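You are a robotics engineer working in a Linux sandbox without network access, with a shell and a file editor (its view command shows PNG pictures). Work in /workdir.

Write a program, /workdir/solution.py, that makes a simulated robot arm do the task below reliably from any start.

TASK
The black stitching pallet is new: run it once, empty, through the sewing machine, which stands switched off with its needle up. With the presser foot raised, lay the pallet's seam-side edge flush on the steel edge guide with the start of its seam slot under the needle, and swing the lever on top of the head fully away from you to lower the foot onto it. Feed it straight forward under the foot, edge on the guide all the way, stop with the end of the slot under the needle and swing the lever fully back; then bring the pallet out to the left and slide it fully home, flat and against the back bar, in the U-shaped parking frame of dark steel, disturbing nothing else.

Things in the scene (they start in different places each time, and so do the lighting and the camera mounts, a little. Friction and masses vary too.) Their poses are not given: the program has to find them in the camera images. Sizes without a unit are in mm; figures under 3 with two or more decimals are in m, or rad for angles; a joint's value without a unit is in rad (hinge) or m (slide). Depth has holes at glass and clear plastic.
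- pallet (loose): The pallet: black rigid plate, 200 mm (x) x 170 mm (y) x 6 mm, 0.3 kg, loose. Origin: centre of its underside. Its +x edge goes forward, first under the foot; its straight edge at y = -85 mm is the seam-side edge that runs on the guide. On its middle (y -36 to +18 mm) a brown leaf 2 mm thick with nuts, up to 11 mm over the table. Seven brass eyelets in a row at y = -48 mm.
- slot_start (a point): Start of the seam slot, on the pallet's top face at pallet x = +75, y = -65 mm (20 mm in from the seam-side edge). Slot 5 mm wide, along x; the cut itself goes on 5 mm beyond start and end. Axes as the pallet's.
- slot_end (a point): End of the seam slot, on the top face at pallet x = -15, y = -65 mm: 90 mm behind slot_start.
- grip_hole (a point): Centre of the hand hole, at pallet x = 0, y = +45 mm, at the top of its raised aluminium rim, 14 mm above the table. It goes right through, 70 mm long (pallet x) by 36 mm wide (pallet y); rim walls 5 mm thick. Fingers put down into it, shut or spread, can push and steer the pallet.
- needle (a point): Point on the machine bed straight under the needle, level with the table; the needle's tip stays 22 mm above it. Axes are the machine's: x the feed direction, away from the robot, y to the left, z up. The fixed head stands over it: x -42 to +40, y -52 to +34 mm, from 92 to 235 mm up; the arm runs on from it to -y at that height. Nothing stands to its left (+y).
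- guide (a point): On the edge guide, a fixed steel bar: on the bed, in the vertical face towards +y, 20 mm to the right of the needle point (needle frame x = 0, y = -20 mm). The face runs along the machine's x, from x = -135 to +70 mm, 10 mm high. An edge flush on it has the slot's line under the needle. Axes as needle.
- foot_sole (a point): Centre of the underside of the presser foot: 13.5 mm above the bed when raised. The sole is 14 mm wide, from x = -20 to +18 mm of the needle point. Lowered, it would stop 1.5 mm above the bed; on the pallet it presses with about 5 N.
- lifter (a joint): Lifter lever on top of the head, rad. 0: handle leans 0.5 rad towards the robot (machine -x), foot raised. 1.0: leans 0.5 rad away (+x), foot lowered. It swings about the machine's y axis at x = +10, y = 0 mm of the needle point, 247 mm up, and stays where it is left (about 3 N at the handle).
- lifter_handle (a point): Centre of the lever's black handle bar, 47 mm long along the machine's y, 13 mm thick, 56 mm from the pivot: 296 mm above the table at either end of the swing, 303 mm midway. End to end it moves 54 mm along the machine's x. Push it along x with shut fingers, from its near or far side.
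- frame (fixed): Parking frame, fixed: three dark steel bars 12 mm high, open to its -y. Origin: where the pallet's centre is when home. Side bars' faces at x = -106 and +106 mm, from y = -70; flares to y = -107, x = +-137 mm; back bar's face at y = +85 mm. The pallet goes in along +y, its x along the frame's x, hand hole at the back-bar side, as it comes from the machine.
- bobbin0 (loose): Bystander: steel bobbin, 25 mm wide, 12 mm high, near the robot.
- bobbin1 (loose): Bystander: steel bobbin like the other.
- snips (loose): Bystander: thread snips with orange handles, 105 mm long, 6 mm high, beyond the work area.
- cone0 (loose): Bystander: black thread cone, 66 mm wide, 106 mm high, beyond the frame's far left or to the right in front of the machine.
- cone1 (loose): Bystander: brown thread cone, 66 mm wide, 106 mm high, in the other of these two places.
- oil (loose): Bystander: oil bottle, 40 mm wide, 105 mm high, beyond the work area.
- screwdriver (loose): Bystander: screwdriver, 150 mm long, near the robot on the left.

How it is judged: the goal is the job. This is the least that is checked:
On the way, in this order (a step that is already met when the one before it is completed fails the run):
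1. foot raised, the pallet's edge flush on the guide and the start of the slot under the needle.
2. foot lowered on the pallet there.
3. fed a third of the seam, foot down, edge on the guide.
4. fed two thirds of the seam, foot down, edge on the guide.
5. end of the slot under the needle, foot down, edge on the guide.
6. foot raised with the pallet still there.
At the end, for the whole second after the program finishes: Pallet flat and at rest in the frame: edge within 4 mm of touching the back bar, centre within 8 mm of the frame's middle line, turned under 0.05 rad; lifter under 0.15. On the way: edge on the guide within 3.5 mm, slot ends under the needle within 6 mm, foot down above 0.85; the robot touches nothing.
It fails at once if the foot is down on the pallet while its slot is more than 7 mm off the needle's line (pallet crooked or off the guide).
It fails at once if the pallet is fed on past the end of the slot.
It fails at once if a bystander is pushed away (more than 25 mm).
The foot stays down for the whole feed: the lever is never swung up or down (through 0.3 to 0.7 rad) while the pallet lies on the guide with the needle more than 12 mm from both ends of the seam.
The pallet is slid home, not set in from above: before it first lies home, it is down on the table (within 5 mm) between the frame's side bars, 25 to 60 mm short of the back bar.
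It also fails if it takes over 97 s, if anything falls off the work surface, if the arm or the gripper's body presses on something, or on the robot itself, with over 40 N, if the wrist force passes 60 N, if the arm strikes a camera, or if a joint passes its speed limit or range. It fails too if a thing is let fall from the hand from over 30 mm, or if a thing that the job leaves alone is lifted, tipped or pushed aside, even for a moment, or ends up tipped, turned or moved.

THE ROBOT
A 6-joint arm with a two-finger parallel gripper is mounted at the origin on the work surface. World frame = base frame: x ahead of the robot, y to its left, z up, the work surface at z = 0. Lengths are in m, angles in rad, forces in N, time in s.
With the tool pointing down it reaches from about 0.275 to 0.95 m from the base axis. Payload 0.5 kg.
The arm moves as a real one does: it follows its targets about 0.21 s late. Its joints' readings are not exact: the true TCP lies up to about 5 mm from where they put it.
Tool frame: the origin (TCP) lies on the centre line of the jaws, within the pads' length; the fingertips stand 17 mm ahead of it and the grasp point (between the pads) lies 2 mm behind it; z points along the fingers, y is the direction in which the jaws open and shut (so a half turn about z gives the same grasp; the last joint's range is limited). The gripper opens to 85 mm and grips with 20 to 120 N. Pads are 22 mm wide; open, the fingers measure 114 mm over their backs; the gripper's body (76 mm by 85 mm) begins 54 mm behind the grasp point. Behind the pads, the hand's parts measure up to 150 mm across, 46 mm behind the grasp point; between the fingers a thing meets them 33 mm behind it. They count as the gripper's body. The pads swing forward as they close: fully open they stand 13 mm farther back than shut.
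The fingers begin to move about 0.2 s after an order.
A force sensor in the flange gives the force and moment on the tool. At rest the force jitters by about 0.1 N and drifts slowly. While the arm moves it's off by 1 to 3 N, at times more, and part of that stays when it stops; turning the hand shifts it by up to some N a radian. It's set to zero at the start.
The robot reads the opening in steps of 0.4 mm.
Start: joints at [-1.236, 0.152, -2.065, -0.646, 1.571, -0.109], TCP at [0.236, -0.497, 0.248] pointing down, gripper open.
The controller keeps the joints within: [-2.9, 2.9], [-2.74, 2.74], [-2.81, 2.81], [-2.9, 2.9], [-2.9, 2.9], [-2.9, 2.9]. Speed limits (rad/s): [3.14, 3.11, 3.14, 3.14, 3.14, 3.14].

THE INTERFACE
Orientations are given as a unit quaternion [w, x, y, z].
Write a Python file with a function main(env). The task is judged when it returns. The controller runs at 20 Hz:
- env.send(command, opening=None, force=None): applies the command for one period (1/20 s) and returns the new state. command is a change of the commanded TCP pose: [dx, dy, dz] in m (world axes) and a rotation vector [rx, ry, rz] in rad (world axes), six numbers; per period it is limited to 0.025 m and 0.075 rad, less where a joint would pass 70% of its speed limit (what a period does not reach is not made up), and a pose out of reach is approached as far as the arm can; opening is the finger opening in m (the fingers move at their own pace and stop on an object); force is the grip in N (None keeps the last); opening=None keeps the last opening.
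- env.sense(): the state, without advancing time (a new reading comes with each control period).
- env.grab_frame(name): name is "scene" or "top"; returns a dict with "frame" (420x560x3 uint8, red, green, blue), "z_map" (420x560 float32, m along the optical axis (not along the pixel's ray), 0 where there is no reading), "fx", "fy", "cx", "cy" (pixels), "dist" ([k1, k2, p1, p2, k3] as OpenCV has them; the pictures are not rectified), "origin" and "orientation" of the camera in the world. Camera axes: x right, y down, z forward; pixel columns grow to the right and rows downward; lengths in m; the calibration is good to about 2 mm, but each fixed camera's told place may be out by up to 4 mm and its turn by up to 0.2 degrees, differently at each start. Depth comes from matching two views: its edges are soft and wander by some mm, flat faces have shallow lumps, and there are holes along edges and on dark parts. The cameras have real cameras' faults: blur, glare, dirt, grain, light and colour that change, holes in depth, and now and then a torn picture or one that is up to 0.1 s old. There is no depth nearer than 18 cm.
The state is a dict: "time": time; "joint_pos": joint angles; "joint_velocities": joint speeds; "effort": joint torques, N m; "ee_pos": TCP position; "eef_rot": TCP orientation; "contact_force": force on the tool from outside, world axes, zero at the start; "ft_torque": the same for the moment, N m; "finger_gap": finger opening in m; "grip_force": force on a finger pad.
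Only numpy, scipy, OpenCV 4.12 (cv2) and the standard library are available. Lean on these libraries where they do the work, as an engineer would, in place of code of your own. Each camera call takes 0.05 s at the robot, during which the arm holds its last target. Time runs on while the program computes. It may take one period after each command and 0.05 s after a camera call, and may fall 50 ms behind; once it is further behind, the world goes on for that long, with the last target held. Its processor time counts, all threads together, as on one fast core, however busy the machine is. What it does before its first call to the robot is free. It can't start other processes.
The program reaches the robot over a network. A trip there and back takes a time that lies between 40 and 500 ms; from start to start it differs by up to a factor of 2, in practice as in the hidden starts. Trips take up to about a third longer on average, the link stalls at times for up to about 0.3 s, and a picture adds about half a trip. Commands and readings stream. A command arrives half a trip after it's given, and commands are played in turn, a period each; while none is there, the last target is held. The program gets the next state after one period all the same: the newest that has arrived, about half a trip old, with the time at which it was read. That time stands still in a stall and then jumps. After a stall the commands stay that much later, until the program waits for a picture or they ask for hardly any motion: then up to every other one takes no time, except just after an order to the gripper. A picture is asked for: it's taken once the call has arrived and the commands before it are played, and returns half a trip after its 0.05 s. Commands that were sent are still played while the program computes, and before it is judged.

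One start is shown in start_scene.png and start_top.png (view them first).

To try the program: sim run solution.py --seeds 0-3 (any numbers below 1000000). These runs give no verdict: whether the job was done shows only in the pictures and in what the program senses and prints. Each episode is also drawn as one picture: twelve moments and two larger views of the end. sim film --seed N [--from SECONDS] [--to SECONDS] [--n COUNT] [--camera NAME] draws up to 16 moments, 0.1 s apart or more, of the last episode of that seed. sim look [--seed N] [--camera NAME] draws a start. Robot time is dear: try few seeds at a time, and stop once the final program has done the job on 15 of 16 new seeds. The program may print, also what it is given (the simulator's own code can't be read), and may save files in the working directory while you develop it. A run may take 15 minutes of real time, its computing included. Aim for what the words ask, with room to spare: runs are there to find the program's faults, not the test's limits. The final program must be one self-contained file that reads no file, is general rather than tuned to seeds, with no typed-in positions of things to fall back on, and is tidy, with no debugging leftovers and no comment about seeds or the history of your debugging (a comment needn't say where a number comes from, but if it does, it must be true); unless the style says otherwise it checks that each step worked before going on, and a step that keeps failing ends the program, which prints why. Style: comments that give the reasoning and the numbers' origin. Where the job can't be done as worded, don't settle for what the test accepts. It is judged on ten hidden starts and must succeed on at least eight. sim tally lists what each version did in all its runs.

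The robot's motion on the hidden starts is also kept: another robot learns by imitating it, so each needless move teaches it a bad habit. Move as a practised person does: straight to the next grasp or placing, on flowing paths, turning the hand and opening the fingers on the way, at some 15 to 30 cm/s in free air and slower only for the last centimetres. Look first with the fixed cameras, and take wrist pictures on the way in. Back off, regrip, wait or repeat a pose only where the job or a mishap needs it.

View /workdir/start_scene.png

View /workdir/start_top.png

```bash
cd /workdir; ls -la; sim --help; sim run --help; sim look --help; sim film --help; nproc; python3 -c "import scipy,cv2,sys;print(scipy.__version__,cv2.__version__,sys.version)"; python3 -c "import matplotlib"
```

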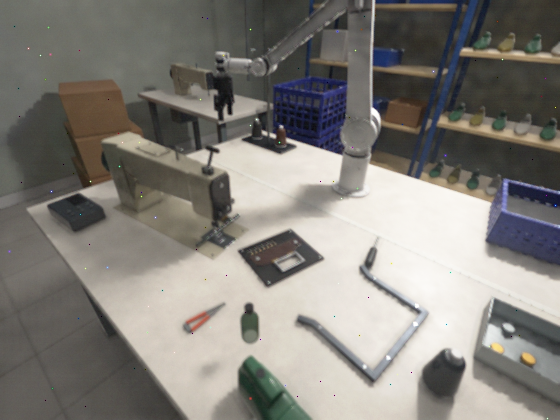

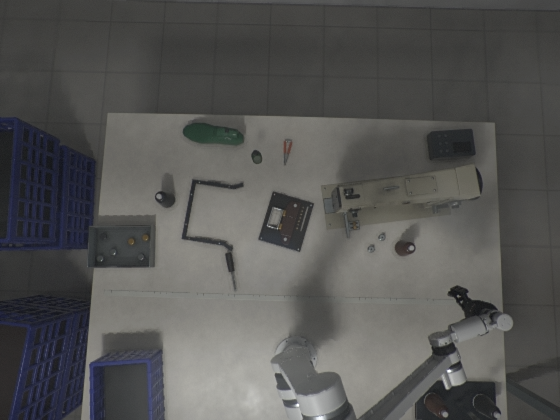

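```text
total 588
drwxr-xr-x  3 agent agent   4096 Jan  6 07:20 .
drwxr-xr-x 23 root  root    4096 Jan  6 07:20 ..
drwxr-xr-x  2 agent agent   4096 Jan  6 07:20 pics
-rw-r--r--  1 agent agent 322147 Jan  1  1970 start_scene.png
-rw-r--r--  1 agent agent 264372 Jan  1  1970 start_top.png
usage: sim [-h] {run,look,film,tally} ...

positional arguments:
  {run,look,film,tally}

options:
  -h, --help            show this help message and exit
usage: sim run [-h] [--seeds SEEDS] [--film] program

positional arguments:
  program

options:
  -h, --help     show this help message and exit
  --seeds SEEDS
  --film
usage: sim look [-h] [--seed SEED] [--camera CAMERA]

options:
  -h, --help       show this help message and exit
  --seed SEED
  --camera CAMERA
usage: sim film [-h] [--seed SEED] [--from START] [--to STOP] [--n N]
                [--camera CAMERA]

options:
  -h, --help       show this help message and exit
  --seed SEED
  --from START
  --to STOP
  --n N
  --camera CAMERA
4
1.16.1 4.12.0 3.13.15 (main, Aug  5 2026, 12:25:43) [GCC 15.3.0]
Traceback (most recent call last):
  File "<string>", line 1, in <module>
    import matplotlib
ModuleNotFoundError: No module named 'matplotlib'
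```

```bash
cd /workdir; mkdir -p data; cat > grab.py <<'E'
import numpy as np, pickle, time, os
def main(env):
    s=env.sense(); print(s)
    fr=[]
    for i in range(4):
        for n in ("top","scene"):
            f=env.grab_frame(n); fr.append((n,f)); print(n, env.sense()["time"])
    for n,f in fr[:2]:
        print({k:v for k,v in f.items() if k not in("frame","z_map")})
    k=len(os.listdir("data"))
    pickle.dump(fr,open("data/g%d_%d.pkl"%(k,int(abs(fr[0][1]["origin"][0])*1e6)%100000),"wb"))
E
time sim run grab.py --seeds 0-3; ls data pics
```

```text
seed 0: ran (2.88 s)
  peaks (forces smoothed over 0.04 s; joint_speed as a share of its limit): {'wrist_N': 0.02, 'joint_speed': 0.0}
  printed:
    {'time': 0.0, 'joint_pos': array([-1.2362025 ,  0.15214816, -2.065873  , -0.64534737,  1.57079877,
           -0.10920622]), 'joint_velocities': array([ 0.00076075, -0.00048818, -0.0019942 , -0.00033401, -0.00133744,
           -0.00037955]), 'effort': array([ 5.14959621e-03, -1.64644117e+01,  9.74190623e+00, -2.04222413e+00,
            8.01240590e-04,  2.69685140e-03]), 'ee_pos': array([ 0.23600824, -0.49624485,  0.24762802]), 'eef_rot': array([-5.85879254e-04,  8.45391394e-01, -5.34146525e-01, -7.33456854e-04]), 'contact_force': array([0., 0., 0.]), 'ft_torque': array([-4.28792930e-05, -6.03325352e-04,  3.64957780e-04]), 'grip_force': 0.0, 'finger_gap': 0.085409}
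    top 0.1417
    scene 0.375
    top 0.5667
    scene 0.7167
    top 0.95
    scene 1.1417
    top 1.325
    scene 1.525
    {'fx': 342.97375, 'fy': 342.57124999999996, 'cx': 283.70875, 'cy': 212.5975, 'dist': array([-5.293e-02,  5.821e-02,  7.000e-05,  2.400e-04, -1.911e-02]), 'origin': array([0.41140231, 0.04283869, 1.31508648]), 'orientation': array([ 0.04429385, -0.70362146,  0.70769808, -0.04602514])}
    {'fx': 286.9611111111111, 'fy': 286.9611111111111, 'cx': 279.5, 'cy': 209.5, 'dist': array([-0.0058,  0.0002,  0.    ,  0.    ,  0.    ]), 'origin': array([1.00617838, 0.45399553, 0.62648566]), 'orientation': array([-0.18859273,  0.36755028,  0.81401056, -0.40832141])}
seed 1: ran (2.91 s)
  peaks (forces smoothed over 0.04 s; joint_speed as a share of its limit): {'wrist_N': 0.02, 'joint_speed': 0.0}
  printed:
    {'time': 0.0, 'joint_pos': array([-1.23619961,  0.15215081, -2.06587703, -0.64535025,  1.57079958,
           -0.10919857]), 'joint_velocities': array([-0.00045091,  0.00036596, -0.00173578,  0.0003223 ,  0.00203425,
            0.00114929]), 'effort': array([ 6.64086716e-03, -1.64734294e+01,  9.74530983e+00, -2.04120286e+00,
            8.40042543e-03,  6.35005736e-03]), 'ee_pos': array([ 0.23600942, -0.49624293,  0.24762508]), 'eef_rot': array([-5.87380258e-04,  8.45390122e-01, -5.34148535e-01, -7.34693376e-04]), 'contact_force': array([0., 0., 0.]), 'ft_torque': array([0.00699288, 0.00466165, 0.002635  ]), 'grip_force': 0.0, 'finger_gap': 0.085409}
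    top 0.15
    scene 0.35
    top 0.55
    scene 0.75
    top 0.9417
    scene 1.15
    top 1.3667
    scene 1.5667
    {'fx': 342.97375, 'fy': 342.57124999999996, 'cx': 283.70875, 'cy': 212.5975, 'dist': array([-5.293e-02,  5.821e-02,  7.000e-05,  2.400e-04, -1.911e-02]), 'origin': array([0.39636984, 0.05265627, 1.33773387]), 'orientation': array([ 0.04859929, -0.6982812 ,  0.71255498, -0.04802987])}
    {'fx': 286.9611111111111, 'fy': 286.9611111111111, 'cx': 279.5, 'cy': 209.5, 'dist': array([-0.0058,  0.0002,  0.    ,  0.    ,  0.    ]), 'origin': array([1.00810657, 0.43199757, 0.59002651]), 'orientation': array([-0.20158167,  0.38337992,  0.80121015, -0.41285223])}
seed 2: ran (2.72 s)
  peaks (forces smoothed over 0.04 s; joint_speed as a share of its limit): {'wrist_N': 0.02, 'joint_speed': 0.0}
  printed:
    {'time': 0.0, 'joint_pos': array([-1.23619572,  0.15215091, -2.06587517, -0.64534764,  1.57079644,
           -0.10919625]), 'joint_velocities': array([-0.00066942, -0.00072801,  0.00087469,  0.00102741,  0.00118524,
           -0.00166793]), 'effort': array([ 5.17430067e-03, -1.64794912e+01,  9.74163749e+00, -2.04236122e+00,
            1.42523561e-03, -5.00752764e-03]), 'ee_pos': array([ 0.23601087, -0.49624251,  0.24762552]), 'eef_rot': array([-5.86411687e-04,  8.45390542e-01, -5.34147869e-01, -7.36007059e-04]), 'contact_force': array([0., 0., 0.]), 'ft_torque': array([-0.00010735,  0.00101591,  0.00076609]), 'grip_force': 0.0, 'finger_gap': 0.085409}
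    top 0.2333
    scene 0.3833
    top 0.5417
    scene 0.725
    top 0.8917
    scene 1.05
    top 1.2167
    scene 1.3833
    {'fx': 342.97375, 'fy': 342.57124999999996, 'cx': 283.70875, 'cy': 212.5975, 'dist': array([-5.293e-02,  5.821e-02,  7.000e-05,  2.400e-04, -1.911e-02]), 'origin': array([0.40604595, 0.07056804, 1.34080877]), 'orientation': array([-0.03708021,  0.71136522, -0.69963684,  0.05561371])}
    {'fx': 286.9611111111111, 'fy': 286.9611111111111, 'cx': 279.5, 'cy': 209.5, 'dist': array([-0.0058,  0.0002,  0.    ,  0.    ,  0.    ]), 'origin': array([1.02612759, 0.458541  , 0.61423785]), 'orientation': array([-0.18159951,  0.37208777,  0.80630984, -0.42241775])}
seed 3: ran (2.37 s)
  peaks (forces smoothed over 0.04 s; joint_speed as a share of its limit): {'wrist_N': 0.02, 'joint_speed': 0.0}
  printed:
    {'time': 0.0, 'joint_pos': array([-1.23619852,  0.15215039, -2.06587806, -0.64534797,  1.57080348,
           -0.1092001 ]), 'joint_velocities': array([-9.57970816e-04,  9.32539258e-04, -4.77834558e-05,  1.37619749e-03,
           -2.22589304e-04, -1.25645914e-03]), 'effort': array([-5.81398330e-04, -1.64896756e+01,  9.74008822e+00, -2.03464607e+00,
            4.67034993e-03, -1.04007613e-03]), 'ee_pos': array([ 0.23601038, -0.49624157,  0.24762447]), 'eef_rot': array([-5.89802148e-04,  8.45390817e-01, -5.34147432e-01, -7.34609795e-04]), 'contact_force': array([0., 0., 0.]), 'ft_torque': array([-0.00550511,  0.00086225,  0.00419668]), 'grip_force': 0.0, 'finger_gap': 0.085409}
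    top 0.1
    scene 0.2583
    top 0.3833
    scene 0.5167
    top 0.6667
    scene 0.7917
    top 0.9167
    scene 1.0417
    {'fx': 342.97375, 'fy': 342.57124999999996, 'cx': 283.70875, 'cy': 212.5975, 'dist': array([-5.293e-02,  5.821e-02,  7.000e-05,  2.400e-04, -1.911e-02]), 'origin': array([0.41930839, 0.05364528, 1.34214102]), 'orientation': array([-0.03959886,  0.71418039, -0.698086  ,  0.03246917])}
    {'fx': 286.9611111111111, 'fy': 286.9611111111111, 'cx': 279.5, 'cy': 209.5, 'dist': array([-0.0058,  0.0002,  0.    ,  0.    ,  0.    ]), 'origin': array([1.02470066, 0.44264858, 0.61536796]), 'orientation': array([-0.18848092,  0.3753836 ,  0.80757496, -0.41398644])}
4 run
data:
g0_19308.pkl
g1_6045.pkl
g2_96369.pkl
g3_11402.pkl

pics:

real	0m18.078s
user	0m0.041s
sys	0m0.013s
```

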